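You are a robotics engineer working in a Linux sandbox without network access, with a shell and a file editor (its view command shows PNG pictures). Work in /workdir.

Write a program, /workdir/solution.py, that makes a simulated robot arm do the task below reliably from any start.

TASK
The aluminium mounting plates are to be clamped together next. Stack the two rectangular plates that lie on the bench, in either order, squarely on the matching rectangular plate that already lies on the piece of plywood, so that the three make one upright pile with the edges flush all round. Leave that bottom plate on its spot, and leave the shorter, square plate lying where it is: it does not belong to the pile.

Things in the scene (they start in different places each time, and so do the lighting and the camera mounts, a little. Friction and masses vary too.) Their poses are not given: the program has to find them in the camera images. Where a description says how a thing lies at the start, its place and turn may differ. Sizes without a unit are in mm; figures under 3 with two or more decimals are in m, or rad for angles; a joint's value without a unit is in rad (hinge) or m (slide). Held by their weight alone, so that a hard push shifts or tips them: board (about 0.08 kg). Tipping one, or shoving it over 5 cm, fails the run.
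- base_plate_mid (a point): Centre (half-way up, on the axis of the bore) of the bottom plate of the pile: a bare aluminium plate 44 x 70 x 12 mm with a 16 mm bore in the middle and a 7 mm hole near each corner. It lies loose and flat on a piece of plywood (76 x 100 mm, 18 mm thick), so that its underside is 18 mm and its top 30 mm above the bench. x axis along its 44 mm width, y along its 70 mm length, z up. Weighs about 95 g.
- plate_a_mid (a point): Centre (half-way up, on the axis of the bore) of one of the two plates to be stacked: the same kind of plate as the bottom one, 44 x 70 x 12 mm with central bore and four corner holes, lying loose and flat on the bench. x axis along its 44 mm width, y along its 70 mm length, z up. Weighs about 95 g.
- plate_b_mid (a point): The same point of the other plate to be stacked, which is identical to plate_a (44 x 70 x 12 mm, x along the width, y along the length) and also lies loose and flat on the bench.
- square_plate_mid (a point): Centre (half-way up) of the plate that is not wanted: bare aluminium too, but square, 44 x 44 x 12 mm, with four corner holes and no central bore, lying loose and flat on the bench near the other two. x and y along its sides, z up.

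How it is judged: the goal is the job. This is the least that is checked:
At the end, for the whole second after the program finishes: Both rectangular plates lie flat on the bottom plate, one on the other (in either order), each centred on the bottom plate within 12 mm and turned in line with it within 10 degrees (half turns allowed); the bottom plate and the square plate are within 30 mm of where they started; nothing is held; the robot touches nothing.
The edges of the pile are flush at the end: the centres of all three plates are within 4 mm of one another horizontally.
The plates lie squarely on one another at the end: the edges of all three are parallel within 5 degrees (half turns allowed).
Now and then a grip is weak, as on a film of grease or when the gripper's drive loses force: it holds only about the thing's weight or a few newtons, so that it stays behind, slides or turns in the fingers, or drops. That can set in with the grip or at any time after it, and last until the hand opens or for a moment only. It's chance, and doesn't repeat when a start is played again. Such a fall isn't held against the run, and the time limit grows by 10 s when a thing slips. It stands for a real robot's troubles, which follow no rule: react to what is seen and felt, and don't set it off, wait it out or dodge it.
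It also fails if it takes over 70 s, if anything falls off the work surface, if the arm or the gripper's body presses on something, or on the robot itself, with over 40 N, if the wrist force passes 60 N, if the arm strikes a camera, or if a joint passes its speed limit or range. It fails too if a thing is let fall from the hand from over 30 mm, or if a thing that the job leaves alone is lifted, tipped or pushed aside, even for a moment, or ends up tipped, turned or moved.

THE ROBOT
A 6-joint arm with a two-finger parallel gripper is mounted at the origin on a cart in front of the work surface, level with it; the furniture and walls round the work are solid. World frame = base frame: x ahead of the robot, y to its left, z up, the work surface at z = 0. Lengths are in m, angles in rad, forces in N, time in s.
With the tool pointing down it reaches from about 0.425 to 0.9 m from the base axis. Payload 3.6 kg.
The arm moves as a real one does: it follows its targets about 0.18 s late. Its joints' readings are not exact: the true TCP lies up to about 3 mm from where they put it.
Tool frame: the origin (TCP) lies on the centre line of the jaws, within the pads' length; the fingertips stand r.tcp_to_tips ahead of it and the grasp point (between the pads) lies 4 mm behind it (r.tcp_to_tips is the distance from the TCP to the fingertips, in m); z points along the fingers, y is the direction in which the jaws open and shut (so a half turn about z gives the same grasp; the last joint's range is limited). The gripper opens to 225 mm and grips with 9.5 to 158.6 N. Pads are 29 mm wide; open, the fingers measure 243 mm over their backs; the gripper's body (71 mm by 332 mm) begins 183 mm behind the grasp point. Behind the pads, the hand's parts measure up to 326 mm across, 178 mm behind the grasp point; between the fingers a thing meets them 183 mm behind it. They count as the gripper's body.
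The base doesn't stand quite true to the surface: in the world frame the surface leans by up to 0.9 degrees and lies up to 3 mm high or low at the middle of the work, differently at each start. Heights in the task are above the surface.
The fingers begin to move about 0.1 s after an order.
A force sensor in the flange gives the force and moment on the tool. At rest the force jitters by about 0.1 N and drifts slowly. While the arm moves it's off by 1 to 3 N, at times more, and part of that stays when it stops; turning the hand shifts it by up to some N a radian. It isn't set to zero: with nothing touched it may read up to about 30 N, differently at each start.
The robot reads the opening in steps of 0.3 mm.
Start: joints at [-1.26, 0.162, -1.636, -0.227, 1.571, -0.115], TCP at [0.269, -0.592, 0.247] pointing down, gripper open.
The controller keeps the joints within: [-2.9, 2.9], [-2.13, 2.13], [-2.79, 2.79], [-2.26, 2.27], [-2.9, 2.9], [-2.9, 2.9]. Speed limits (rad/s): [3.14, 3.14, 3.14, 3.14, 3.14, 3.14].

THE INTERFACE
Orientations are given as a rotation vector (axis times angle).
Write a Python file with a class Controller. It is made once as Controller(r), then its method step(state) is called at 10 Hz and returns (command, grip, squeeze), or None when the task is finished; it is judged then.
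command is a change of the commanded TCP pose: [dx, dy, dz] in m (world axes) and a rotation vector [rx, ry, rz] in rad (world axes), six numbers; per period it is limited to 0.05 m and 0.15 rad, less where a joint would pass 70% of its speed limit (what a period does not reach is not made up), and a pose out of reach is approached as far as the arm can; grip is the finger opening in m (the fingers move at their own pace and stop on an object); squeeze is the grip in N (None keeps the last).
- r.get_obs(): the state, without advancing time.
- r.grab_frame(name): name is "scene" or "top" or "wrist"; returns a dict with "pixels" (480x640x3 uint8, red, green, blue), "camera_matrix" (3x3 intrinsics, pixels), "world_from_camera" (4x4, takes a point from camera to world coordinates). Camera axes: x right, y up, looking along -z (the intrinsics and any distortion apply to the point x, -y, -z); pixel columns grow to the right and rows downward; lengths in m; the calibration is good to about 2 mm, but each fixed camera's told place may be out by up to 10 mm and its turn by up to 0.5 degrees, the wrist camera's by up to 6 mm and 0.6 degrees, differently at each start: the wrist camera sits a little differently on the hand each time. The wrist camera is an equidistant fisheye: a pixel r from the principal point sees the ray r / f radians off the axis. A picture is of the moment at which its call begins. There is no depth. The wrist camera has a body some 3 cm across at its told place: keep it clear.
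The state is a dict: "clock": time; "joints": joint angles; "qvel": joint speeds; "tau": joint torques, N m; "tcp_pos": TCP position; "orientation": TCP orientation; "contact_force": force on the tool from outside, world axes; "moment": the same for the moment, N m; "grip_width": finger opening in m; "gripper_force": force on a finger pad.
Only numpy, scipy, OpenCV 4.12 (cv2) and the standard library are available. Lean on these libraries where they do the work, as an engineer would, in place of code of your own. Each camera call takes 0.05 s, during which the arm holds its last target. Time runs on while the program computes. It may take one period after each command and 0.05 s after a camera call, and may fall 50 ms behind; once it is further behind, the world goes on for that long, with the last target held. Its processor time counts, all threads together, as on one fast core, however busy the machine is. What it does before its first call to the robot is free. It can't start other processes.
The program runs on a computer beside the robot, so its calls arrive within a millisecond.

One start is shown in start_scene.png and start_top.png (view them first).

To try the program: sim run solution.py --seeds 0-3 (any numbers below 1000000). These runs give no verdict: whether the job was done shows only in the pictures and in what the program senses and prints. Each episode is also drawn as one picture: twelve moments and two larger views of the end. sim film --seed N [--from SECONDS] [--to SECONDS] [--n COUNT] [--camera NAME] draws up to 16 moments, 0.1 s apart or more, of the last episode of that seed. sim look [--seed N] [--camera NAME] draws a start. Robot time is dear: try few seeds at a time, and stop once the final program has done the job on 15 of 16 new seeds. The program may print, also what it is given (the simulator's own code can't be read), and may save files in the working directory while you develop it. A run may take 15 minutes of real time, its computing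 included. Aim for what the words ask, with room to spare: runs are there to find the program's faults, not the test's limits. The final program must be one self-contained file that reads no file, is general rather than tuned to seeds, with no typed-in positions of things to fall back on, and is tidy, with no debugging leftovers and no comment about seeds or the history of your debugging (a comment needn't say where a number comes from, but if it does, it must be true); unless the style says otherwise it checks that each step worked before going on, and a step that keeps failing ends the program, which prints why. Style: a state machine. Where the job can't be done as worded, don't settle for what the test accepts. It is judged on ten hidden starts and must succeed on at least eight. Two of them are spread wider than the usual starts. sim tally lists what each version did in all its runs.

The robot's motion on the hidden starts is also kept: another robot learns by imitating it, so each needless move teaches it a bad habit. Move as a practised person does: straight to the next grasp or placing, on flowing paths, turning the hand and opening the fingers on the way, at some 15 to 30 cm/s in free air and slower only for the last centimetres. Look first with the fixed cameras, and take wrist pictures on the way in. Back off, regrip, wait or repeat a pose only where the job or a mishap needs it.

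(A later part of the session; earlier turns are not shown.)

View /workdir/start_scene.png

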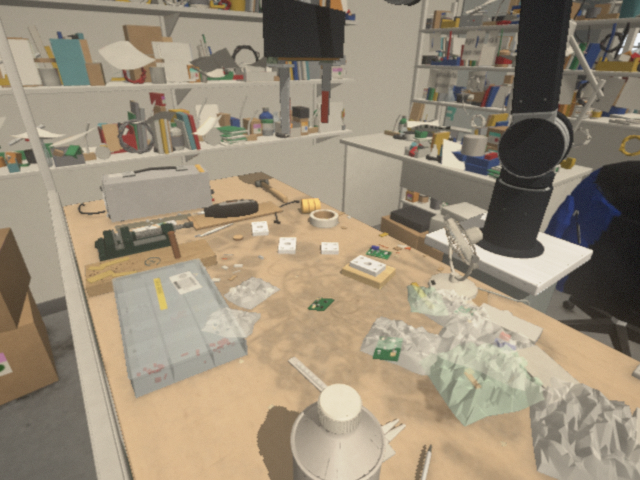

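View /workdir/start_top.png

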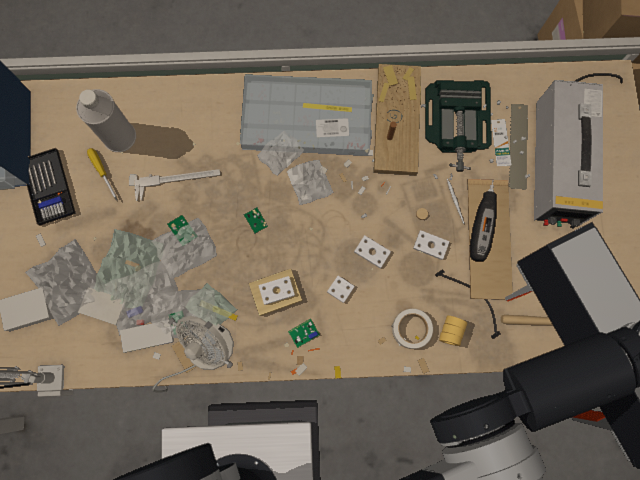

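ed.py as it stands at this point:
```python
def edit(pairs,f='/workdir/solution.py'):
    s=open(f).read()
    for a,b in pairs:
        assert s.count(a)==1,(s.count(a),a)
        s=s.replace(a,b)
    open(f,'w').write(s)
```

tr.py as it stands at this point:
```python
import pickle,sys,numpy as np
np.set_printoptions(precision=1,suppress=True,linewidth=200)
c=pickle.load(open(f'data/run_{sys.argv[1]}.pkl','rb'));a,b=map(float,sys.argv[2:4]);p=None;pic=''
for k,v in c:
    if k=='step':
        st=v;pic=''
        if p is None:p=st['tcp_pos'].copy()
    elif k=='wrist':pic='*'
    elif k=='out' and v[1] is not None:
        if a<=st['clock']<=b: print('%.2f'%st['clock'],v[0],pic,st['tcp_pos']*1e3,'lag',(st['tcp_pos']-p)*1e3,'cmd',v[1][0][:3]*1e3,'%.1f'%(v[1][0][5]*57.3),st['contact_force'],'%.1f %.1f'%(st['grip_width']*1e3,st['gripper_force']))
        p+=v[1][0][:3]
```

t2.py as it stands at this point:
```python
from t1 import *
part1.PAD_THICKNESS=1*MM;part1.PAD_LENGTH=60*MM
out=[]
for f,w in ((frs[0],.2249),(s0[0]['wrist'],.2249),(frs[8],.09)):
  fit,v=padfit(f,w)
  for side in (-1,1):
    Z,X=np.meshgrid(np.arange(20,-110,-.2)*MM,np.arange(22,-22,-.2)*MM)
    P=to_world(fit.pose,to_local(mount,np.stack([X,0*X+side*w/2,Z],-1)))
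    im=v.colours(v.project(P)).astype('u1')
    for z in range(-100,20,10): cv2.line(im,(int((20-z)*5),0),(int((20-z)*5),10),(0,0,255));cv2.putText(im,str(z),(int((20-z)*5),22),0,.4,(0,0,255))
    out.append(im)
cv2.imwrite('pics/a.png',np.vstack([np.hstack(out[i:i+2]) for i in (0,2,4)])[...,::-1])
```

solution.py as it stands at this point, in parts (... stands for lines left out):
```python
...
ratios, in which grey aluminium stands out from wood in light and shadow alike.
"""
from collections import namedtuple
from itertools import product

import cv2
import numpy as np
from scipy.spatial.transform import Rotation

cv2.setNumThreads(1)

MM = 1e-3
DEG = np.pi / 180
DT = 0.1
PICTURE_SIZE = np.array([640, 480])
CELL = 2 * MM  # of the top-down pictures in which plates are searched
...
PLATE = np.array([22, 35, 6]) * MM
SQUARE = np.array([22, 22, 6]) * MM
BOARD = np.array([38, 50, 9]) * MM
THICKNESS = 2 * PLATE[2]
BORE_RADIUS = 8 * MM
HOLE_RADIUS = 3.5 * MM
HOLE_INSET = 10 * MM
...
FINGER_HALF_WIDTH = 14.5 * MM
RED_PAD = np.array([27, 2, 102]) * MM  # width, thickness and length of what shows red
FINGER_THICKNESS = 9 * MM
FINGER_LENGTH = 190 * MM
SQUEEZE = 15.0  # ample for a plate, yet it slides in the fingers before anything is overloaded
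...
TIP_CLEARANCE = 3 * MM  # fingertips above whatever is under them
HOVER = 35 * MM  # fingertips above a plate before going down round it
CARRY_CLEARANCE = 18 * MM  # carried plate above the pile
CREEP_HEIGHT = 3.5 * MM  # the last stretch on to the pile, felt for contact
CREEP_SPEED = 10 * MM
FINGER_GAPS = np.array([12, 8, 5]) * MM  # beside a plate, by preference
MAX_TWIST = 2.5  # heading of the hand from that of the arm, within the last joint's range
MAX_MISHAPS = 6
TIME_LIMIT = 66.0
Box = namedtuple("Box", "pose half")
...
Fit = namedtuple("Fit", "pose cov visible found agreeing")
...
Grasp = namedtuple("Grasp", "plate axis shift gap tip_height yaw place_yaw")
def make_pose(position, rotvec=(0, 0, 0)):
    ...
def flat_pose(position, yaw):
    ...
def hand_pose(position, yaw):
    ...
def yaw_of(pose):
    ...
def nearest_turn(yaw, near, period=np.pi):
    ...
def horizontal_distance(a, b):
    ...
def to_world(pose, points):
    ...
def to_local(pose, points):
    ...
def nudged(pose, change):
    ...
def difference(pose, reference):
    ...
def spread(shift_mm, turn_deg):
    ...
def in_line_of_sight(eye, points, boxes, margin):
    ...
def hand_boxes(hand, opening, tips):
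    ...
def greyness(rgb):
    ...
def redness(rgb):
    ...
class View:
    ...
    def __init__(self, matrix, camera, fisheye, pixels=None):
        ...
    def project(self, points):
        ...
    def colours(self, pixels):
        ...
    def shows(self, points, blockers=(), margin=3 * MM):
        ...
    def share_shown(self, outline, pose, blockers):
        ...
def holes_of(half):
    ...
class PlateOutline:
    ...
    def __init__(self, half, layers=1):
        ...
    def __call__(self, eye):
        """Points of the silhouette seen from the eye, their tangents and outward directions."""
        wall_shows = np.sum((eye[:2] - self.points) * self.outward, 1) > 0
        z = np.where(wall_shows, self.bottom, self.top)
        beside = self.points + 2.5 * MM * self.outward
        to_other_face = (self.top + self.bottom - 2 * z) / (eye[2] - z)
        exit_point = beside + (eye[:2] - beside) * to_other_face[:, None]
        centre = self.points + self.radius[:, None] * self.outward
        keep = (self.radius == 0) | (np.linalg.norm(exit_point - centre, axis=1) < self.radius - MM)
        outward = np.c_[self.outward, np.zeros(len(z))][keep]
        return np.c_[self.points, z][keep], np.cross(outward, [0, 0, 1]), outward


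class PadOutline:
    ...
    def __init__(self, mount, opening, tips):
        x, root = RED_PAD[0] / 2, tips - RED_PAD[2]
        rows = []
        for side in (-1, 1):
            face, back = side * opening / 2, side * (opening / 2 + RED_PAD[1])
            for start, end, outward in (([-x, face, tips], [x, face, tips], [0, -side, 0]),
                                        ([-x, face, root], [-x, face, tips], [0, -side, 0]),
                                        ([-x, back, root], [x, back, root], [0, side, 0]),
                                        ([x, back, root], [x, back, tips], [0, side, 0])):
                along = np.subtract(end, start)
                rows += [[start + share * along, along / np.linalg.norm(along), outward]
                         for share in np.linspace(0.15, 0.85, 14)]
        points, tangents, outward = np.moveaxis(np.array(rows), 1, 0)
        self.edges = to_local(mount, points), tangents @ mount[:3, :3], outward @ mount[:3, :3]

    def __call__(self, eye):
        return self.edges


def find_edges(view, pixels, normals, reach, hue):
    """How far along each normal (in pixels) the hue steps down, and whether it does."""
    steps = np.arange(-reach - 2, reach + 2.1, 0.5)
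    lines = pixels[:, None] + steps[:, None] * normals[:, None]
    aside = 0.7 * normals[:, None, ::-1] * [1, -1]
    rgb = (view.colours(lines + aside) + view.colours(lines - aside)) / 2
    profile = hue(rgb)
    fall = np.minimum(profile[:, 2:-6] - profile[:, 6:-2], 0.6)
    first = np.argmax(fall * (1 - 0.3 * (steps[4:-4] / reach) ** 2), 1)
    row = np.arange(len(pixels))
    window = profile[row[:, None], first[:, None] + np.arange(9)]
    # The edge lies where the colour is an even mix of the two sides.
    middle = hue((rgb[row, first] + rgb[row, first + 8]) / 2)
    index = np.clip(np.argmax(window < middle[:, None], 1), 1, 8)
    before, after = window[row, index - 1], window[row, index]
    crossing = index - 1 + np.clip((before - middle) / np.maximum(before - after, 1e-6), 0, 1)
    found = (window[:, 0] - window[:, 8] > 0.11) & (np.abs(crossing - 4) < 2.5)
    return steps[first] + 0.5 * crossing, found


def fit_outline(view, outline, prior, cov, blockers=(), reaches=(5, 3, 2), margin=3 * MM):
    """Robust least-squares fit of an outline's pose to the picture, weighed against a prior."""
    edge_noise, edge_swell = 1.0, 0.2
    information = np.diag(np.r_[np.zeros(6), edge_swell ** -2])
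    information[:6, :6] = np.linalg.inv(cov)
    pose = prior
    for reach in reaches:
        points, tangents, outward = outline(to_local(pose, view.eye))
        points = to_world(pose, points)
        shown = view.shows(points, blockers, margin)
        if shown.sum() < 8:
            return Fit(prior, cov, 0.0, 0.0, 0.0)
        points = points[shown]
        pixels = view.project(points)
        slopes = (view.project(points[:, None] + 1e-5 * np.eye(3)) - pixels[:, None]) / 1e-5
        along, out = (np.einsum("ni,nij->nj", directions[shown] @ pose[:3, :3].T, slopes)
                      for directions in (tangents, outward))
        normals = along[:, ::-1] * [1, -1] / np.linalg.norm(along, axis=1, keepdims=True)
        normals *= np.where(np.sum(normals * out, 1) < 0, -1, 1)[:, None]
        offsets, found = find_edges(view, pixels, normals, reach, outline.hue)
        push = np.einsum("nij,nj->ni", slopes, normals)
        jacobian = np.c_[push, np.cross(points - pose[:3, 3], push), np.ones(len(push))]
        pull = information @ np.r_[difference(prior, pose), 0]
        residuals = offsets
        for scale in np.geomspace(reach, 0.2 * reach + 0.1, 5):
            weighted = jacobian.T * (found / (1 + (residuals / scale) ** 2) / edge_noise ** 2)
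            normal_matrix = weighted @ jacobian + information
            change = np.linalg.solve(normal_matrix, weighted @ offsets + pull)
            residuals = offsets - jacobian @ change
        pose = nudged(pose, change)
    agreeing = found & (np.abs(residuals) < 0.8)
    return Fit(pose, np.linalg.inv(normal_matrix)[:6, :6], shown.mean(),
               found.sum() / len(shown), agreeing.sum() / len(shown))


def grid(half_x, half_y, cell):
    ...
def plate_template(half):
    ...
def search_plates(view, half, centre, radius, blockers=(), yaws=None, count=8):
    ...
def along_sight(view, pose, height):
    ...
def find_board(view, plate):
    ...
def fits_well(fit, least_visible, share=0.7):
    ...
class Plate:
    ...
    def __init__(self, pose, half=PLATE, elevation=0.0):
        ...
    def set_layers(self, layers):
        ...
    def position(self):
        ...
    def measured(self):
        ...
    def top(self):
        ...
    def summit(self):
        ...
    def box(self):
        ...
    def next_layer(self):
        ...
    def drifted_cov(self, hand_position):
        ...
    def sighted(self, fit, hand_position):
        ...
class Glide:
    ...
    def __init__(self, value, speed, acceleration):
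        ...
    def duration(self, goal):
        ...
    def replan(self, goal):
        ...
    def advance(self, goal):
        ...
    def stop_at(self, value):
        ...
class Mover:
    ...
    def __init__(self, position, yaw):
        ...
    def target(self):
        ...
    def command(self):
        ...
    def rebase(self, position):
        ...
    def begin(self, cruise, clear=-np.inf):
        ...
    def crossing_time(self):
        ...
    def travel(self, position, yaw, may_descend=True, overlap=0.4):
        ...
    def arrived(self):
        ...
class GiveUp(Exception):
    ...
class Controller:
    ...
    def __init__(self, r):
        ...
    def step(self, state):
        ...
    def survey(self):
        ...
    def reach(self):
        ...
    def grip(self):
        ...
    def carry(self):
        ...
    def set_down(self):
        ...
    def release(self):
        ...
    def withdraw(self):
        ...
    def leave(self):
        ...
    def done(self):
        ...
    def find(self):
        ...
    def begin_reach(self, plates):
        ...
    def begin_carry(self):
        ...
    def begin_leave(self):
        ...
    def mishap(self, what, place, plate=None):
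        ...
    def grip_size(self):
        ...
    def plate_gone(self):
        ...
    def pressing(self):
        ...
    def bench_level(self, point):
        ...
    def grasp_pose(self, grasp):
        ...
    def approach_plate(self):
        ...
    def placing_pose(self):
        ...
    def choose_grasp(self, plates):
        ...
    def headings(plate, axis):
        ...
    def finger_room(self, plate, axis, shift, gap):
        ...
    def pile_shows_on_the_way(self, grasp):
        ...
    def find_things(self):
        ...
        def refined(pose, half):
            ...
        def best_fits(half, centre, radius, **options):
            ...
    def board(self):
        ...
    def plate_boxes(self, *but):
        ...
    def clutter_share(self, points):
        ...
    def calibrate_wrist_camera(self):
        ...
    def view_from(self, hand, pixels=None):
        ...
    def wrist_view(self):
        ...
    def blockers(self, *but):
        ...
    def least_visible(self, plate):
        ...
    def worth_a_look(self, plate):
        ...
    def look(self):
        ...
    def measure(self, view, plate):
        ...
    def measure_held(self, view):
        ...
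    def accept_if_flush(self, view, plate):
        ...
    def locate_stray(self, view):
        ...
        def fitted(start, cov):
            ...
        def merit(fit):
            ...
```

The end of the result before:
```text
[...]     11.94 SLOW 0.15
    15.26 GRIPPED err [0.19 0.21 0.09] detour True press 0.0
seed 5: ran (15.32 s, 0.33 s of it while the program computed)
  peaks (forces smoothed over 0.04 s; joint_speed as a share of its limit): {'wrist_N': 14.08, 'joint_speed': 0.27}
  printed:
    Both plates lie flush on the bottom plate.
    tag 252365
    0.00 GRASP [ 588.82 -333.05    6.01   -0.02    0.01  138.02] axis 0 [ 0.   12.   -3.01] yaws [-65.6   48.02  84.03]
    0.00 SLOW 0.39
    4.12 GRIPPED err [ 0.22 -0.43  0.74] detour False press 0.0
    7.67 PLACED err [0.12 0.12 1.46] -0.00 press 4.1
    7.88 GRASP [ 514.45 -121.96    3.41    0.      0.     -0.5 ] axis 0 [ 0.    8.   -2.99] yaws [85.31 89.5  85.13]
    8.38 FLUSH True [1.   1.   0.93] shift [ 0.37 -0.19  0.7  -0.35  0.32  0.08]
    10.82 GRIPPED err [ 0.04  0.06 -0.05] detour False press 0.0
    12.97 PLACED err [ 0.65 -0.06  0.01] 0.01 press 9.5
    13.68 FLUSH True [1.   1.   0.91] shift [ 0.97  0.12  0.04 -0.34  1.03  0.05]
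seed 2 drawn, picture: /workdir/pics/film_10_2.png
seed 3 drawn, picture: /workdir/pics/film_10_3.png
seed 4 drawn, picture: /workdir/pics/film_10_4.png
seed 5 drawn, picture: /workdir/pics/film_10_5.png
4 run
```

```bash
cd /workdir; cat data/run_288043.txt data/run_259469.txt | grep -v ' sq '; cat > show.py <<'E'
import pickle,sys,cv2,numpy as np
c=pickle.load(open(f'data/run_{sys.argv[1]}.pkl','rb'));a,b=map(float,sys.argv[2:4]);z=float(sys.argv[4]) if len(sys.argv)>4 else 2;ims=[]
for k,v in c:
    if k=='step':st=v
    if k=='wrist' and a<=st['clock']<=b:
        h=int(220/z);im=cv2.resize(v['pixels'][250-h:250+h,295-h:295+h],(440,440),interpolation=cv2.INTER_CUBIC)
        cv2.putText(im,'%.2f'%st['clock'],(3,18),0,.6,(0,0,255),2);ims.append(im)
ims=ims[:12]
while len(ims)%4:ims.append(ims[0]*0)
cv2.imwrite('pics/a.png',np.vstack([np.hstack(ims[i:i+4]) for i in range(0,len(ims),4)])[...,::-1])
E
python3 show.py 288043 9.5 17 2.4
```

View /workdir/pics/a.png

```text
0.00 CAL [ 1.25  2.15 -0.24 -0.02 -0.13  0.41] [1. 1. 1.]
0.00 GRASP [ 561.36 -334.36    6.01   -0.01   -0.02   -0.8 ] axis 0 [ 0.   12.   -3.01] yaws [-65.6   89.2   71.31]
0.00 REACH tcp [ 268.42 -591.7   246.03] w 224.9 f 0.0
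0.00 SLOW 0.39
1.93   meas tgt [ 566.81 -333.9     5.41   -0.1    -0.      0.06] [1.   0.98 0.96] d 242
2.28   meas tgt [ 566.73 -335.62    7.3     0.03    0.07    0.11] [1. 1. 1.] d 185
2.63   meas tgt [ 567.26 -336.81    9.5     0.11   -0.09    0.08] [1. 1. 1.] d 129
2.88   meas oth [ 483.93 -124.24    6.81   -0.2     0.07   32.08] [1.   1.   0.96] d 273
2.88   meas tgt [ 567.84 -336.97   10.39    0.04   -0.02    0.08] [1. 1. 1.] d 93
3.13   meas oth [ 484.41 -125.06    7.61   -0.22   -0.1    32.08] [1.   1.   0.95] d 255
3.13   meas tgt [ 568.45 -336.9    10.7    -0.14    0.1     0.09] [1. 1. 1.] d 63
3.38   meas oth [ 484.81 -125.2     7.67   -0.25   -0.05   32.13] [0.97 0.97 0.89] d 240
3.38   meas tgt [ 568.96 -336.91   10.47   -0.06    0.1     0.08] [0.94 0.94 0.9 ] d 38
3.63   meas oth [ 485.13 -125.3     7.85   -0.19   -0.01   32.2 ] [0.9  0.9  0.84] d 230
3.63   meas tgt [ 569.23 -336.93    9.89    0.      0.07    0.04] [0.88 0.88 0.85] d 19
4.48 GRIP tcp [ 569.68 -337.61   16.96] w 67.9 f 0.0
4.98 CARRY tcp [ 569.43 -337.36   15.6 ] w 43.8 f 15.0
4.98 GRIPPED err [ 0.2  -0.42  0.72] detour False press 0.0
5.18   held 2 [ -0.62   0.33 -10.98  -1.57   1.56 -90.15] [0.69 0.69 0.69]
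5.18   meas oth [ 485.76 -125.63    8.05    0.01   -0.01   32.19] [0.7  0.7  0.62] d 228
5.43 FIND tcp [ 566.24 -334.89   26.67] w 34.6 f 0.0
5.73 FLUSH False [0. 0. 0.] shift [0. 0. 0. 0. 0. 0.]
5.73 STRAY True [ 565.7  -335.08    9.07    0.      0.      0.07] 0.0 [1.   1.   0.98]
5.73 GRASP [ 565.7  -335.08    9.07    0.      0.      0.07] axis 0 [ 0.   12.   -2.18] yaws [89.71 90.07 71.31]
5.73 REACH tcp [ 569.24 -335.57   57.61] w 53.5 f 0.0
5.73 SLOW 0.10
6.04   meas oth [ 485.61 -125.62    8.21   -0.12   -0.24   32.2 ] [0.93 0.93 0.83] d 226
6.04   meas tgt [ 565.68 -335.26    8.72   -0.03   -0.05    0.06] [1.   1.   0.99] d 4
6.89 GRIP tcp [ 565.43 -335.1    16.06] w 67.9 f 0.0
7.39 CARRY tcp [ 565.67 -335.28   14.57] w 43.8 f 15.0
7.39 GRIPPED err [-0.01 -0.02  0.02] detour False press 0.0
7.59   held 2 [ -0.78   0.3  -10.64  -1.74   1.93 -90.01] [0.68 0.68 0.63]
7.59   meas oth [ 485.96 -125.76    8.53   -0.06    0.1    32.23] [0.68 0.68 0.61] d 224
8.04   held 1 [ -0.83   0.37 -10.66  -1.74   1.93 -89.98] [0.67 0.67 0.62]
8.04   meas oth [ 485.91 -125.68    8.7    -0.1    -0.24   32.23] [0.91 0.91 0.81] d 218
8.49   held 1 [ -0.87   0.39 -10.66  -1.74   1.93 -89.93] [0.67 0.67 0.62]
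8.49   meas oth [ 486.09 -124.97    8.34    0.04    0.05   32.16] [1.   1.   0.98] d 140
8.84   held 1 [ -0.74   0.27 -10.68  -1.74   1.93 -90.17] [0.51 0.51 0.51]
8.84   meas oth [ 486.44 -124.2     7.77   -0.03    0.12   32.16] [0.7  0.7  0.65] d 53
8.84   meas pile [467.07  40.73  22.36  -0.02  -0.08 162.01] [1.   1.   0.94] d 211
9.19   held 1 [ -0.95   0.36 -10.67  -1.74   1.94 -90.09] [0.47 0.47 0.45]
9.19   meas pile [468.37  40.19  24.35   0.24  -0.1  162.06] [1.   1.   0.95] d 115
9.44   held 1 [ -0.74   0.25 -10.69  -1.74   1.94 -90.17] [0.51 0.51 0.51]
9.44   meas pile [469.2   40.55  24.98   0.24  -0.02 162.11] [0.85 0.85 0.8 ] d 58
9.79 SET_DOWN tcp [472.02  31.61  57.96] w 43.8 f 15.0
10.99 RELEASE tcp [469.56  41.3   45.69] w 43.8 f 15.0
10.99 PLACED err [-0.11  0.11 -1.97] -0.00 press -0.3
11.19 GRASP [ 486.44 -124.2     7.77    0.      0.     32.16] axis 1 [ 0. 12. -3.] yaws [ 72.29  32.16 -17.89]
11.19 WITHDRAW tcp [469.6   41.3   45.27] w 52.1 f 0.0
11.59 FLUSH False [1.   1.   0.72] shift [ 0.33  0.16 -0.57 -0.35  0.28  0.  ]
11.59 FIND tcp [466.39  41.53  55.31] w 67.9 f 0.0
11.94 FLUSH False [1.   1.   0.77] shift [ 0.34  0.01 -0.54 -0.6  -0.5   0.21]
11.94 STRAY True [467.18  40.21  30.25 -31.63  26.93 163.29] None [0.25 0.25 0.25]
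11.94 GRASP [467.18  40.21  30.25 -31.63  26.93 163.29] axis 1 [-6.    8.   -8.28] yaws [ 71.22 -15.22 -17.89]
11.94 REACH tcp [468.54  40.23  78.96] w 67.9 f 0.0
11.94 SLOW 0.15
12.31   meas tgt [467.12  39.98  30.02 -31.    26.74 163.26] [0.42 0.42 0.42] d 2
14.86 GRIP tcp [472.54  39.69  32.31] w 85.9 f 0.0
15.26 CARRY tcp [472.79  39.36  29.84] w 70.6 f 14.8
15.26 GRIPPED err [0.19 0.21 0.09] detour True press 0.0
15.46   held 2 [  -5.63    0.      0.19   36.74   -0.29 -176.17] [0. 0. 0.]
15.46   meas oth [ 487.94 -123.04    5.91   -0.06   -0.     32.17] [1.   1.   0.95] d 163
15.91   held 2 [  -5.63    0.      0.19   36.74   -0.29 -176.17] [0.31 0.   0.  ]
15.91   meas oth [ 487.88 -123.01    5.84   -0.07    0.02   32.17] [1.   1.   0.94] d 165
16.16   held 2 [  -5.63    0.      0.19   36.74   -0.29 -176.17] [0.4 0.  0. ]
16.16   meas pile [465.99  44.49  25.42   0.06  -0.02 160.29] [0.77 0.06 0.02] d 31
16.41   held 2 [  -5.63    0.      0.19   36.74   -0.29 -176.17] [0.64 0.01 0.01]
16.41   meas pile [469.2   40.55  24.98   0.     0.   162.11] [1. 0. 0.] d 64
16.66   held 2 [  -5.63    0.      0.19   36.74   -0.29 -176.17] [0.66 0.   0.  ]
16.66   meas pile [469.2   40.55  24.98   0.     0.   162.11] [1. 0. 0.] d 82
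16.91   held 2 [  -5.63    0.      0.19   36.74   -0.29 -176.17] [0.66 0.   0.  ]
16.91   meas pile [469.2   40.55  24.98   0.     0.   162.11] [1. 0. 0.] d 84
17.16   held 2 [  -5.63    0.      0.19   36.74   -0.29 -176.17] [0.66 0.   0.  ]
17.16   meas pile [469.2   40.55  24.98   0.     0.   162.11] [1. 0. 0.] d 84
17.41   held 2 [  -5.63    0.      0.19   36.74   -0.29 -176.17] [0.66 0.   0.  ]
17.41   meas pile [469.2   40.55  24.98   0.     0.   162.11] [1. 0. 0.] d 84
17.66   held 2 [  -5.63    0.      0.19   36.74   -0.29 -176.17] [0.66 0.   0.  ]
17.66   meas pile [469.2   40.55  24.98   0.     0.   162.11] [1. 0. 0.] d 84
17.91   held 2 [  -5.63    0.      0.19   36.74   -0.29 -176.17] [0.66 0.   0.  ]
17.91   meas pile [469.2   40.55  24.98   0.     0.   162.11] [1. 0. 0.] d 84
18.16   held 2 [  -5.63    0.      0.19   36.74   -0.29 -176.17] [0.66 0.   0.  ]
18.16   meas pile [469.2   40.55  24.98   0.     0.   162.11] [1. 0. 0.] d 84
0.00 CAL [ 2.39 -3.62  1.82 -0.1  -0.26 -0.24] [1. 1. 1.]
0.00 GRASP [ 486.93 -401.38    6.02   -0.02   -0.01   10.22] axis 1 [ 0.   12.   -3.01] yaws [-65.6   10.22 -31.04]
0.00 REACH tcp [ 268.43 -591.7   246.03] w 224.9 f 0.0
0.00 SLOW 0.41
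1.06   meas tgt [ 474.22 -402.71    6.52    0.03    0.     11.1 ] [1.   1.   0.99] d 222
1.41   meas tgt [ 475.78 -401.85    4.69   -0.04    0.01   11.21] [1.   1.   0.98] d 146
1.66   meas oth [ 601.15 -277.54    7.88    0.17    0.29  152.71] [1. 1. 1.] d 268
1.66   meas tgt [ 476.79 -401.87    3.77   -0.02   -0.01   11.28] [1. 1. 1.] d 92
1.91   meas oth [ 602.36 -277.1     6.95   -0.16    0.37  152.66] [1.   1.   0.96] d 223
1.91   meas tgt [ 477.5  -402.04    2.54    0.05    0.03   11.37] [1.   1.   0.98] d 46
2.16   meas oth [ 603.13 -277.07    6.28   -0.15    0.31  152.65] [1.   1.   0.94] d 192
2.16   meas tgt [ 477.72 -402.4     1.86    0.12    0.02   11.37] [1.   1.   0.99] d 14
2.81 GRIP tcp [ 477.68 -402.77   10.68] w 93.9 f 0.0
3.31 CARRY tcp [ 477.9  -402.84    7.58] w 69.8 f 15.0
3.31 GRIPPED err [ 0.17 -0.44  0.73] detour False press 0.0
3.51   held 1 [-0.07  0.02 -5.75  0.    0.01  0.02] [0.71 0.71 0.7 ]
3.51   meas oth [ 603.33 -277.37    5.51   -0.05    0.35  152.6 ] [1.   1.   0.95] d 177
3.96   held 1 [ 0.08  0.05 -5.77  0.    0.02  0.07] [0.71 0.71 0.7 ]
3.96   meas oth [ 603.88 -276.91    5.62   -0.17    0.16  152.57] [1.   1.   0.89] d 171
4.41   held 1 [ 0.26  0.07 -5.8   0.    0.02  0.09] [0.71 0.71 0.7 ]
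4.41   meas oth [ 604.53 -275.48    5.4    -0.01   -0.06  152.51] [1.   0.95 0.94] d 129
4.41   meas pile [478.37 -67.67  23.94   0.18   0.07 149.81] [0.92 0.92 0.86] d 241
4.86   held 1 [-0.16  0.16 -5.8   0.    0.02  0.23] [0.71 0.71 0.67]
5.31   held 1 [-0.32  0.16 -5.8   0.    0.02  0.39] [0.3  0.3  0.29]
5.76   held 2 [-0.37  0.06 -7.22  0.05  6.96  0.35] [0.31 0.31 0.28]
6.01   held 1 [-0.29  0.2  -7.23  0.05  6.96  0.27] [0.57 0.57 0.53]
6.01   meas pile [478.71 -66.14  22.57   0.2   -0.18 149.68] [0.79 0.79 0.78] d 39
6.46   held 1 [-0.35  0.24 -7.24  0.05  6.95  0.32] [0.77 0.68 0.65]
6.91 SET_DOWN tcp [473.34 -62.89  54.15] w 69.8 f 15.0
8.31 RELEASE tcp [479.15 -66.5   41.57] w 69.8 f 15.0
8.31 PLACED err [0.27 0.02 2.66] -0.00 press 5.3
8.51 GRASP [ 604.53 -275.48    5.4     0.      0.    152.51] axis 1 [ 0. 12. -3.] yaws [-30.65 -27.49 -30.32]
8.51 WITHDRAW tcp [479.51 -66.61  41.48] w 78.1 f 0.0
9.01 FLUSH True [1.   1.   0.93] shift [-0.14 -0.14  0.71  0.11 -0.01 -0.1 ]
9.01 REACH tcp [477.06 -67.88  59.37] w 93.9 f 0.0
9.36   meas tgt [ 607.32 -275.75    3.47   -0.09   -0.06  152.48] [1.   1.   0.99] d 201
9.71   meas tgt [ 607.1  -276.53    3.57   -0.08    0.18  152.49] [1.   0.98 0.97] d 124
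9.96   meas tgt [ 606.71 -277.09    3.24    0.04    0.    152.52] [1.   0.97 0.96] d 67
10.21   meas tgt [ 606.16 -277.38    3.42    0.13   -0.13  152.55] [0.98 0.94 0.94] d 24
10.46   meas tgt [ 606.06 -277.54    3.34    0.13   -0.15  152.55] [1.   0.95 0.92] d 4
11.01 GRIP tcp [ 606.38 -277.57   10.58] w 93.9 f 0.0
11.51 CARRY tcp [ 606.14 -277.45    8.34] w 69.8 f 15.0
11.51 GRIPPED err [0.09 0.09 0.  ] detour False press 0.0
11.71   held 1 [  -0.17    0.07   -5.     -0.06    0.   -179.92] [0.71 0.69 0.67]
12.16   held 1 [  -0.27    0.08   -5.     -0.06    0.   -179.7 ] [0.71 0.69 0.67]
12.61   held 1 [  -0.3     0.18   -5.     -0.07    0.   -179.65] [0.71 0.71 0.65]
13.06   held 1 [  -0.28    0.21   -5.     -0.08    0.   -179.58] [0.45 0.45 0.42]
13.51 SET_DOWN tcp [480.8  -68.57  60.08] w 69.8 f 15.0
13.81 RELEASE tcp [479.34 -66.9   52.69] w 69.8 f 15.0
13.81 PLACED err [ 0.65 -0.3   0.02] 0.01 press 14.2
14.01 WITHDRAW tcp [480.24 -67.11  52.49] w 78.1 f 0.0
14.51 FLUSH True [1.   1.   0.94] shift [ 0.51 -0.44 -0.99  0.42  0.51 -0.1 ]
14.51 LEAVE tcp [475.22 -65.62  77.58] w 93.9 f 0.0
14.86 DONE tcp [475.7  -65.76 115.35] w 93.9 f 0.0
```

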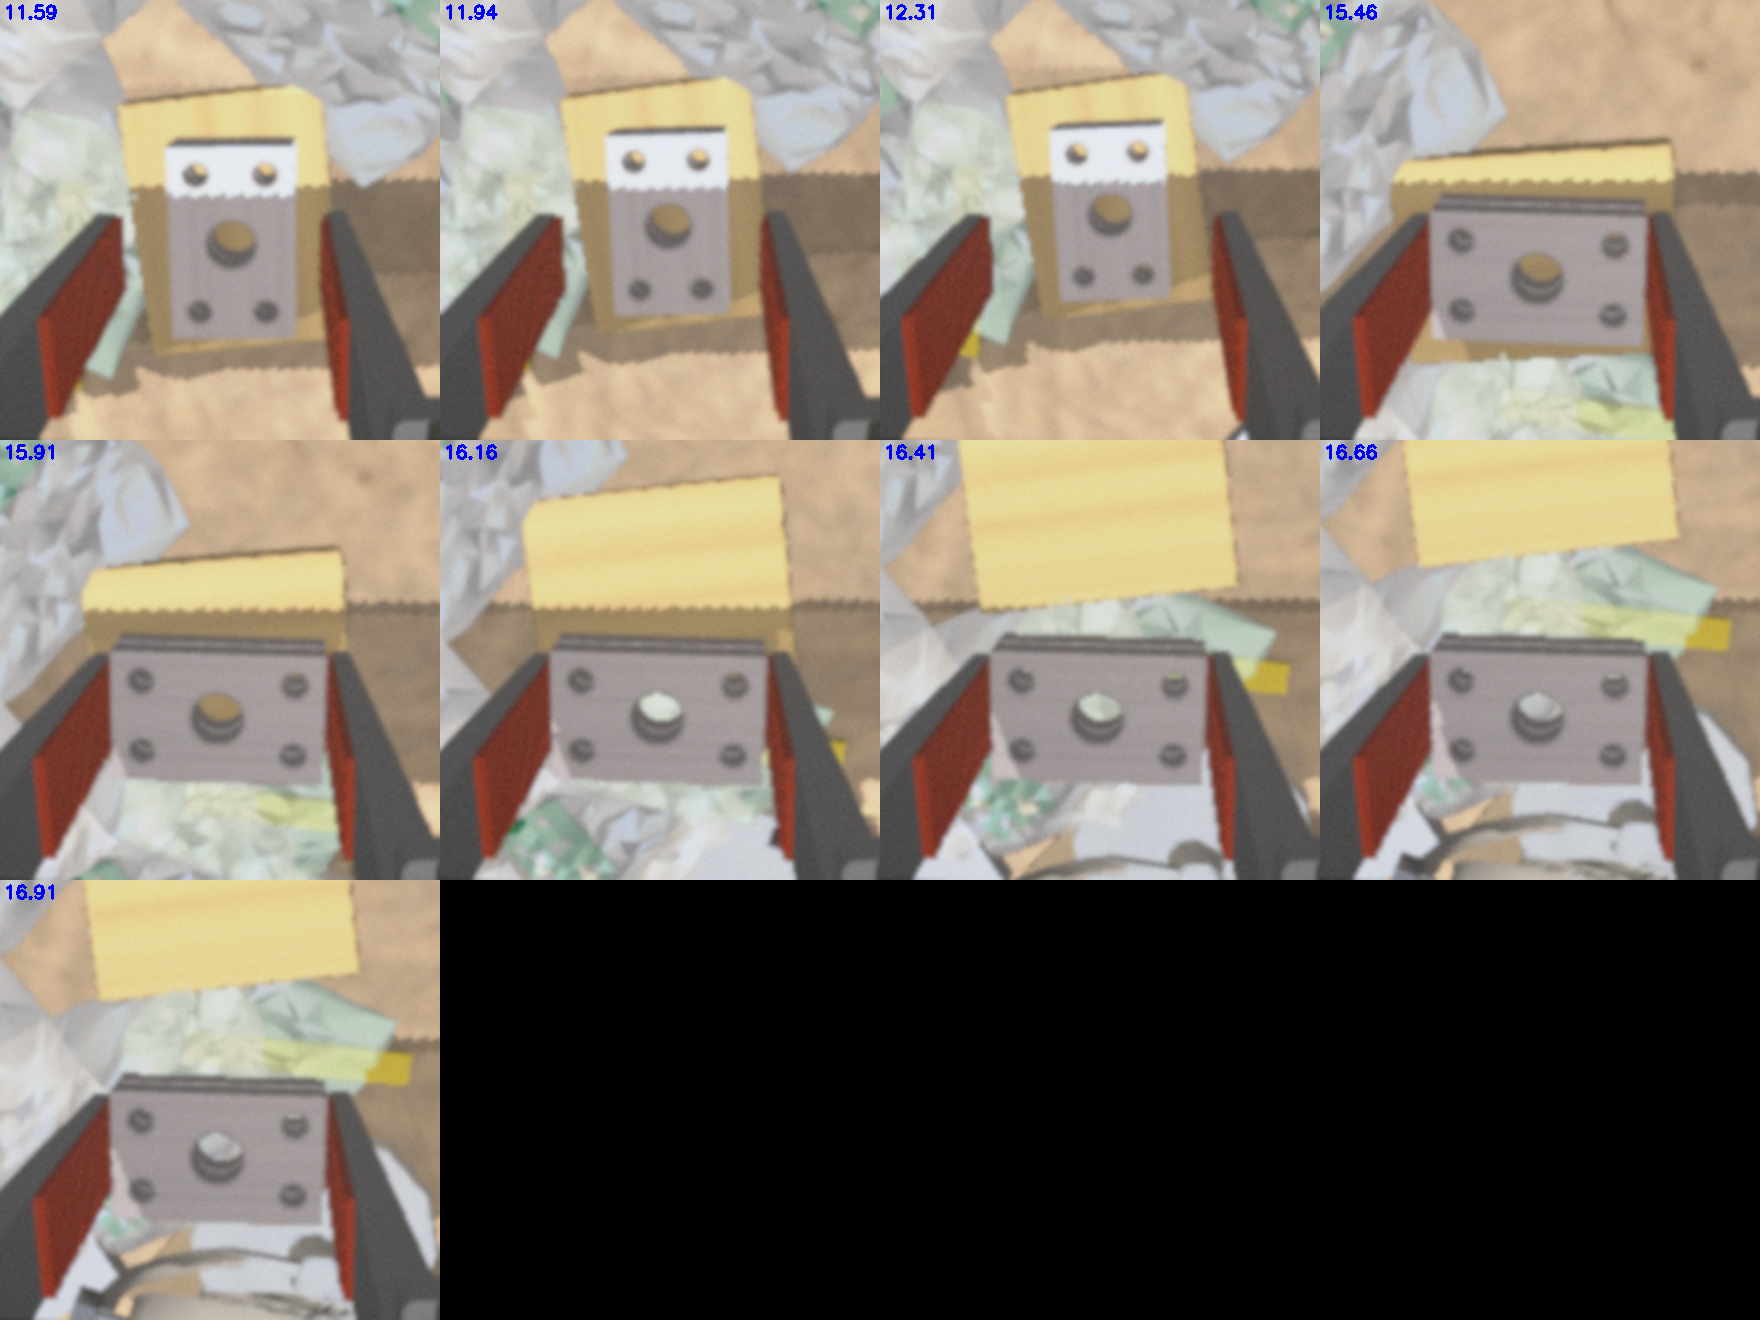

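```bash
cd /workdir; cat > ds.py <<'E'
import pickle,glob
exec(open('solution.py').read())
D=[]
for fn in sorted(glob.glob('data/run_*.pkl')):
  c=pickle.load(open(fn,'rb'));fr=[];rel=0
  for k,v in c:
    if k=='step':st=v
    if k=='out' and v[0]=='release':rel=1
    if k=='wrist':fr.append((st,v,rel))
  class R:
    tcp_to_tips=.008
    def get_obs(s):return fr[0][0]
    def grab_frame(s,n):return fr[0][1]
  C=Controller(R());C.calibrate_wrist_camera();cl=[]
  for st,f,rel in fr:
    H=f['world_from_camera']@np.linalg.inv(C.told_mount);v=C.view_from(H,f['pixels']);B=hand_boxes(H,st['grip_width'],.008)
    for sc,p in search_plates(v,PLATE,np.r_[H[:2,3],.012],.16,B,count=3):
        if sc<.6:continue
        r=fit_outline(v,PlateOutline(PLATE),p,spread(15,[.1,.1,5]),B,(8,6,4,2,2))
        z=r.pose[2,3]
        if r.agreeing<.6 or not(z<.014 or(not rel and .017<z<.032 and st['gripper_force']+horizontal_distance(H[:3,3],r.pose[:3,3])*1e3>40)):continue
        if z<.014 and horizontal_distance(H[:3,3],r.pose[:3,3])<.01 and H[2,3]>.02 and st['gripper_force']>1: continue
        for i,q in enumerate(cl):
            if horizontal_distance(q,r.pose[:3,3])<.012:break
        else: cl.append(r.pose[:3,3]);i=len(cl)-1
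        D.append((fn[9:15],i,st['clock'],f['pixels'],v.matrix,v.camera,[tuple(b) for b in B],r.pose,H))
pickle.dump(D,open('data/ds.pkl','wb'));print(len(D))
E
python3 ds.py
cat > t7.py <<'E'
import pickle
exec(open('solution.py').read())
np.set_printoptions(precision=2,suppress=True,linewidth=200)
D=pickle.load(open('data/ds.pkl','rb'));ims=[]
for tag,i,t,px,K,cam,B,p,H in D:
    if tag=='288043' and i==0:
        v=View(K,cam,True,px);print(t,p[:3,3]*1e3)
        u=v.project(p[:3,3]).astype(int);im=cv2.resize(px[u[1]-55:u[1]+55,u[0]-55:u[0]+55],None,fx=4,fy=4,interpolation=cv2.INTER_NEAREST)
        for q in v.project(to_world(p,PlateOutline(PLATE)(to_local(p,v.eye))[0])): cv2.circle(im,tuple(((q-u+55.5)*4).astype(int)),1,(255,0,0),-1)
        ims.append(im)
ims=(ims+[ims[0]*0]*8)[:8]
cv2.imwrite('pics/a.png',np.vstack([np.hstack(ims[:4]),np.hstack(ims[4:])])[...,::-1])
E
python3 t7.py
```

View /workdir/pics/a.png

```text
73
2.6333 [ 567.15 -337.06   12.1 ]
2.8833 [ 567.85 -336.94   12.04]
3.1333 [ 568.51 -336.77   11.95]
3.3833 [ 568.97 -336.97    9.77]
3.6333 [ 569.06 -337.51    6.98]
5.1833 [ 568.96 -338.1     4.59]
5.7333 [ 565.53 -335.5     7.5 ]
6.0417 [ 565.57 -335.58    7.53]
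7.5917 [ 565.28 -336.06    4.32]
```

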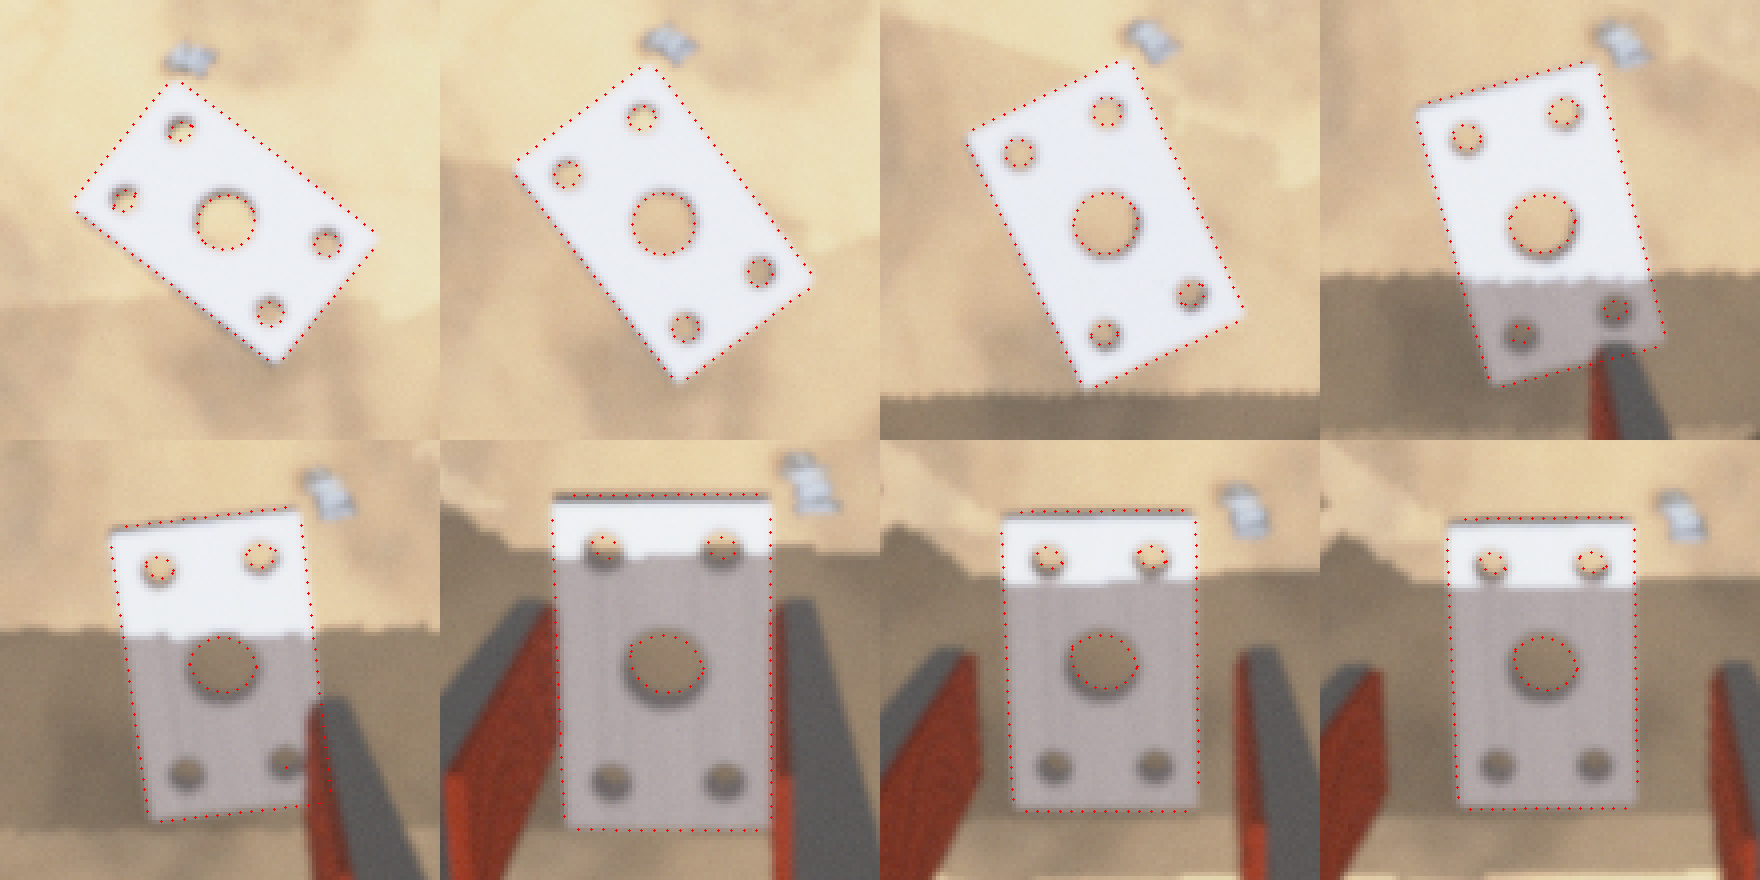

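```bash
cd /workdir; python3 - <<'E'
from ed import edit
edit([
("from scipy.spatial.transform import Rotation\n","from scipy.spatial.transform import Rotation\nfrom scipy.special import ndtr\n"),
('''        """Points of the silhouette seen from the eye, their tangents and outward directions."""''','''        """Points of the silhouette from the eye: tangents, outward directions, walls above them."""'''),
("        return np.c_[self.points, z][keep], np.cross(outward, [0, 0, 1]), outward\n","        walls = np.outer(self.top - z[keep], [0, 0, 1])\n        return np.c_[self.points, z][keep], np.cross(outward, [0, 0, 1]), outward, walls\n"),
("        self.edges = to_local(mount, points), tangents @ mount[:3, :3], outward @ mount[:3, :3]\n","        self.edges = to_local(mount, points), tangents @ mount[:3, :3], outward @ mount[:3, :3], None\n"),
('''    lines = pixels[:, None] + steps[:, None] * normals[:, None]
    aside = 0.7 * normals[:, None, ::-1] * [1, -1]
    rgb = (view.colours(lines + aside) + view.colours(lines - aside)) / 2
''','''    rgb = colour_profiles(view, pixels, normals, steps)
'''),
('''def find_edges(''','''def colour_profiles(view, pixels, normals, steps):
    lines = pixels[:, None] + steps[..., None] * normals[:, None]
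    aside = 0.7 * normals[:, None, ::-1] * [1, -1]
    return (view.colours(lines + aside) + view.colours(lines - aside)) / 2


def find_edges('''),
('''def fit_outline(''','''BLUR,GAMMA,SHADE,RIDGE,OUT,SIDE=0.9,1.0,1.5,0.02,2.5,0.0
def sharpen_edges(view, pixels, normals, walls):
    """Corrections to a plate's edges, from a blurred model of top face, wall and background.

    The wall, `walls` pixels wide, and a strip of background beside it may be lit or shaded.
    """
    share = np.linspace(0, 1, 16)
    steps = -(walls[:, None] + 2.5) * (1 - share) + OUT * share
    rgb = colour_profiles(view, pixels, normals, steps)**GAMMA
    face, background = rgb[:, None, :1], rgb[:, None, -1:]
    shifts = np.linspace(-1.2, 1.2, 9)
    past = (steps[:, None] - shifts[:, None])[..., None].astype(np.float32)
    past_edge = ndtr(past / BLUR)
    wall = face * (ndtr((past + walls[:, None, None, None]) / BLUR) - past_edge)
    strip = background * (past_edge - ndtr((past - SHADE) / BLUR))
    error = rgb[:, None] - face - (background - face) * past_edge
    basis = np.stack([wall, strip], 2).reshape(*past.shape[:2], 2, -1)
    error = error.reshape(*past.shape[:2], -1, 1)
    stiffness = np.sum(face ** 2, -1)[..., None] * np.diag([0.002, RIDGE])
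    overlap = basis @ error
    shading = np.linalg.solve(basis @ basis.swapaxes(2, 3) + stiffness, overlap)
    cost = np.sum(error ** 2, (2, 3)) - np.sum(shading * overlap, (2, 3))
    best = np.clip(np.argmin(cost, 1), 1, len(shifts) - 2)
    low, mid, high = np.take_along_axis(cost, best[:, None] + [-1, 0, 1], 1).T
    vertex = np.clip((low - high) / np.maximum(2 * (low - 2 * mid + high), 1e-6), -1, 1)
    return shifts[best] + vertex * (shifts[1] - shifts[0])


def fit_outline('''),
('''    for reach in reaches:
        points, tangents, outward = outline''','''    for stage, reach in enumerate(reaches, 1):
        points, tangents, outward, walls = outline'''),
('''        push = np.einsum("nij,nj->ni", slopes, normals)
''','''        push = np.einsum("nij,nj->ni", slopes, normals)
        if stage == len(reaches) and walls is not None and SHARP:
            widths = np.abs(np.sum(walls[shown] @ pose[:3, :3].T * push, 1))
            offsets = offsets + sharpen_edges(view, pixels + offsets[:, None] * normals, normals, widths)
'''),
("DT = 0.1\n","DT = 0.1\nSHARP=True\n"),
])
E
cat > t8.py <<'E'
import pickle,time,sys,collections
exec(open('solution.py').read())
np.set_printoptions(precision=1,suppress=True,linewidth=220)
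D=pickle.load(open('data/ds.pkl','rb'));V=[View(d[4],d[5],True,d[3]) for d in D];O=PlateOutline(PLATE)
def ev(verbose=False,**k):
    old={a:globals()[a] for a in k};globals().update(k)
    G=collections.defaultdict(list);t0=time.time();A=[]
    for (tag,i,t,px,K,cam,B,p,H),v in zip(D,V):
        r=fit_outline(v,O,p,spread(15,[.1,.1,5]),[Box(*b) for b in B],(3,2,2))
        G[tag,i].append(r.pose[2,3]*1e3);A.append(r.agreeing/r.found)
    e=np.concatenate([np.array(z)-np.mean(z) for z in G.values() if len(z)>2])
    print(k,'std %.2f max %.1f agree %.3f %.2f mean %.2f  %.1fms'%(e.std(),abs(e).max(),np.mean(A),min(A),np.mean(np.concatenate(list(G.values()))),(time.time()-t0)/len(D)*1e3))
    if verbose:
        for g,z in G.items():print('   ',g,np.array(z))
    globals().update(old)
if __name__=='__main__':
    ev(True,SHARP=False);ev(True)
    for k,vs in dict(BLUR=(.7,1.1,1.3),GAMMA=(1.5,2.2),SHADE=(1,3),RIDGE=(.002,.2,100),OUT=(2,3)).items():
        for x in vs: ev(**{k:x})
E
python3 t8.py
```

```text
{'SHARP': False} std 1.78 max 4.3 agree 0.979 0.89 mean 6.94  2.7ms
    ('252365', 0) [5.4 4.9 2.4 3.4 2.2]
    ('252365', 1) [3.3 5.2 6.4]
    ('252365', 2) [27.  24.9]
    ('257625', 0) [ 2.1  2.8 -0.1 -1.4 -1.  -1.9  1.9 -0.5 -4.3]
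    ('257625', 1) [ 2.7  0.8  0.2 -0.  -1. ]
    ('257625', 2) [19.8]
    ('259469', 0) [ 4.2  3.6  1.4  0.4 -2.3]
    ('259469', 1) [5.2 4.  3.9 2.7 3.9 3.1 3.5]
    ('259469', 2) [22.5 22.4]
    ('278819', 0) [7.1 3.7 2.8]
    ('278819', 1) [7.4 6.7 3.8 6.6 4.9]
    ('278819', 2) [27.8 26.9]
    ('288043', 0) [12.1 12.  11.9  9.7  6.8  4.4  7.3  7.4  4.2]
    ('288043', 1) [8.1 7.1 5.3]
    ('288043', 2) [26.7 26.9]
    ('289893', 0) [4.  3.7 3.  4.  3.1]
    ('289893', 1) [19.  23.5]
    ('289893', 2) [5.1 5.3 4.7]
{} std 1.63 max 4.8 agree 0.957 0.84 mean 7.41  5.1ms
    ('252365', 0) [7.7 4.7 3.  3.1 1.3]
    ('252365', 1) [3.6 6.3 6.7]
    ('252365', 2) [27.8 25.4]
    ('257625', 0) [ 0.1  3.   0.8 -1.5 -1.1 -1.6  2.6 -1.7 -3.1]
    ('257625', 1) [ 2.6  1.2  0.7  0.  -0.5]
    ('257625', 2) [17.6]
    ('259469', 0) [8.  4.7 1.4 1.4 0.8]
    ('259469', 1) [4.9 4.7 3.9 3.4 2.8 1.9 2.7]
    ('259469', 2) [22.6 23.1]
    ('278819', 0) [7.7 4.4 4.1]
    ('278819', 1) [9.1 8.1 4.5 6.1 5.1]
    ('278819', 2) [28.6 27.1]
    ('288043', 0) [10.3 10.9 10.9  8.9  8.2  7.2  8.5  8.6  6.9]
    ('288043', 1) [ 9.2 10.5  6.6]
    ('288043', 2) [26.7 24.7]
    ('289893', 0) [4.2 5.1 4.8 4.6 4.6]
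    ('289893', 1) [21.5 22.7]
    ('289893', 2) [6.2 5.4 4.5]
{'BLUR': 0.7} std 1.71 max 4.0 agree 0.950 0.81 mean 6.96  5.4ms
{'BLUR': 1.1} std 1.60 max 5.6 agree 0.963 0.80 mean 7.77  5.3ms
{'BLUR': 1.3} std 1.76 max 6.6 agree 0.960 0.78 mean 8.09  4.7ms
{'GAMMA': 1.5} std 1.59 max 4.6 agree 0.956 0.85 mean 7.20  4.4ms
{'GAMMA': 2.2} std 1.56 max 4.4 agree 0.949 0.83 mean 6.86  4.6ms
{'SHADE': 1} std 1.63 max 4.7 agree 0.965 0.84 mean 7.41  4.5ms
{'SHADE': 3} std 1.52 max 4.8 agree 0.955 0.84 mean 7.57  4.8ms
{'RIDGE': 0.002} std 1.67 max 4.6 agree 0.934 0.72 mean 7.29  4.8ms
{'RIDGE': 0.2} std 1.56 max 4.9 agree 0.966 0.85 mean 7.48  4.6ms
{'RIDGE': 100} std 1.51 max 5.0 agree 0.950 0.84 mean 7.52  4.8ms
{'OUT': 2} std 1.60 max 4.8 agree 0.956 0.81 mean 7.35  5.1ms
{'OUT': 3} std 1.64 max 4.7 agree 0.959 0.84 mean 7.45  4.8ms
```

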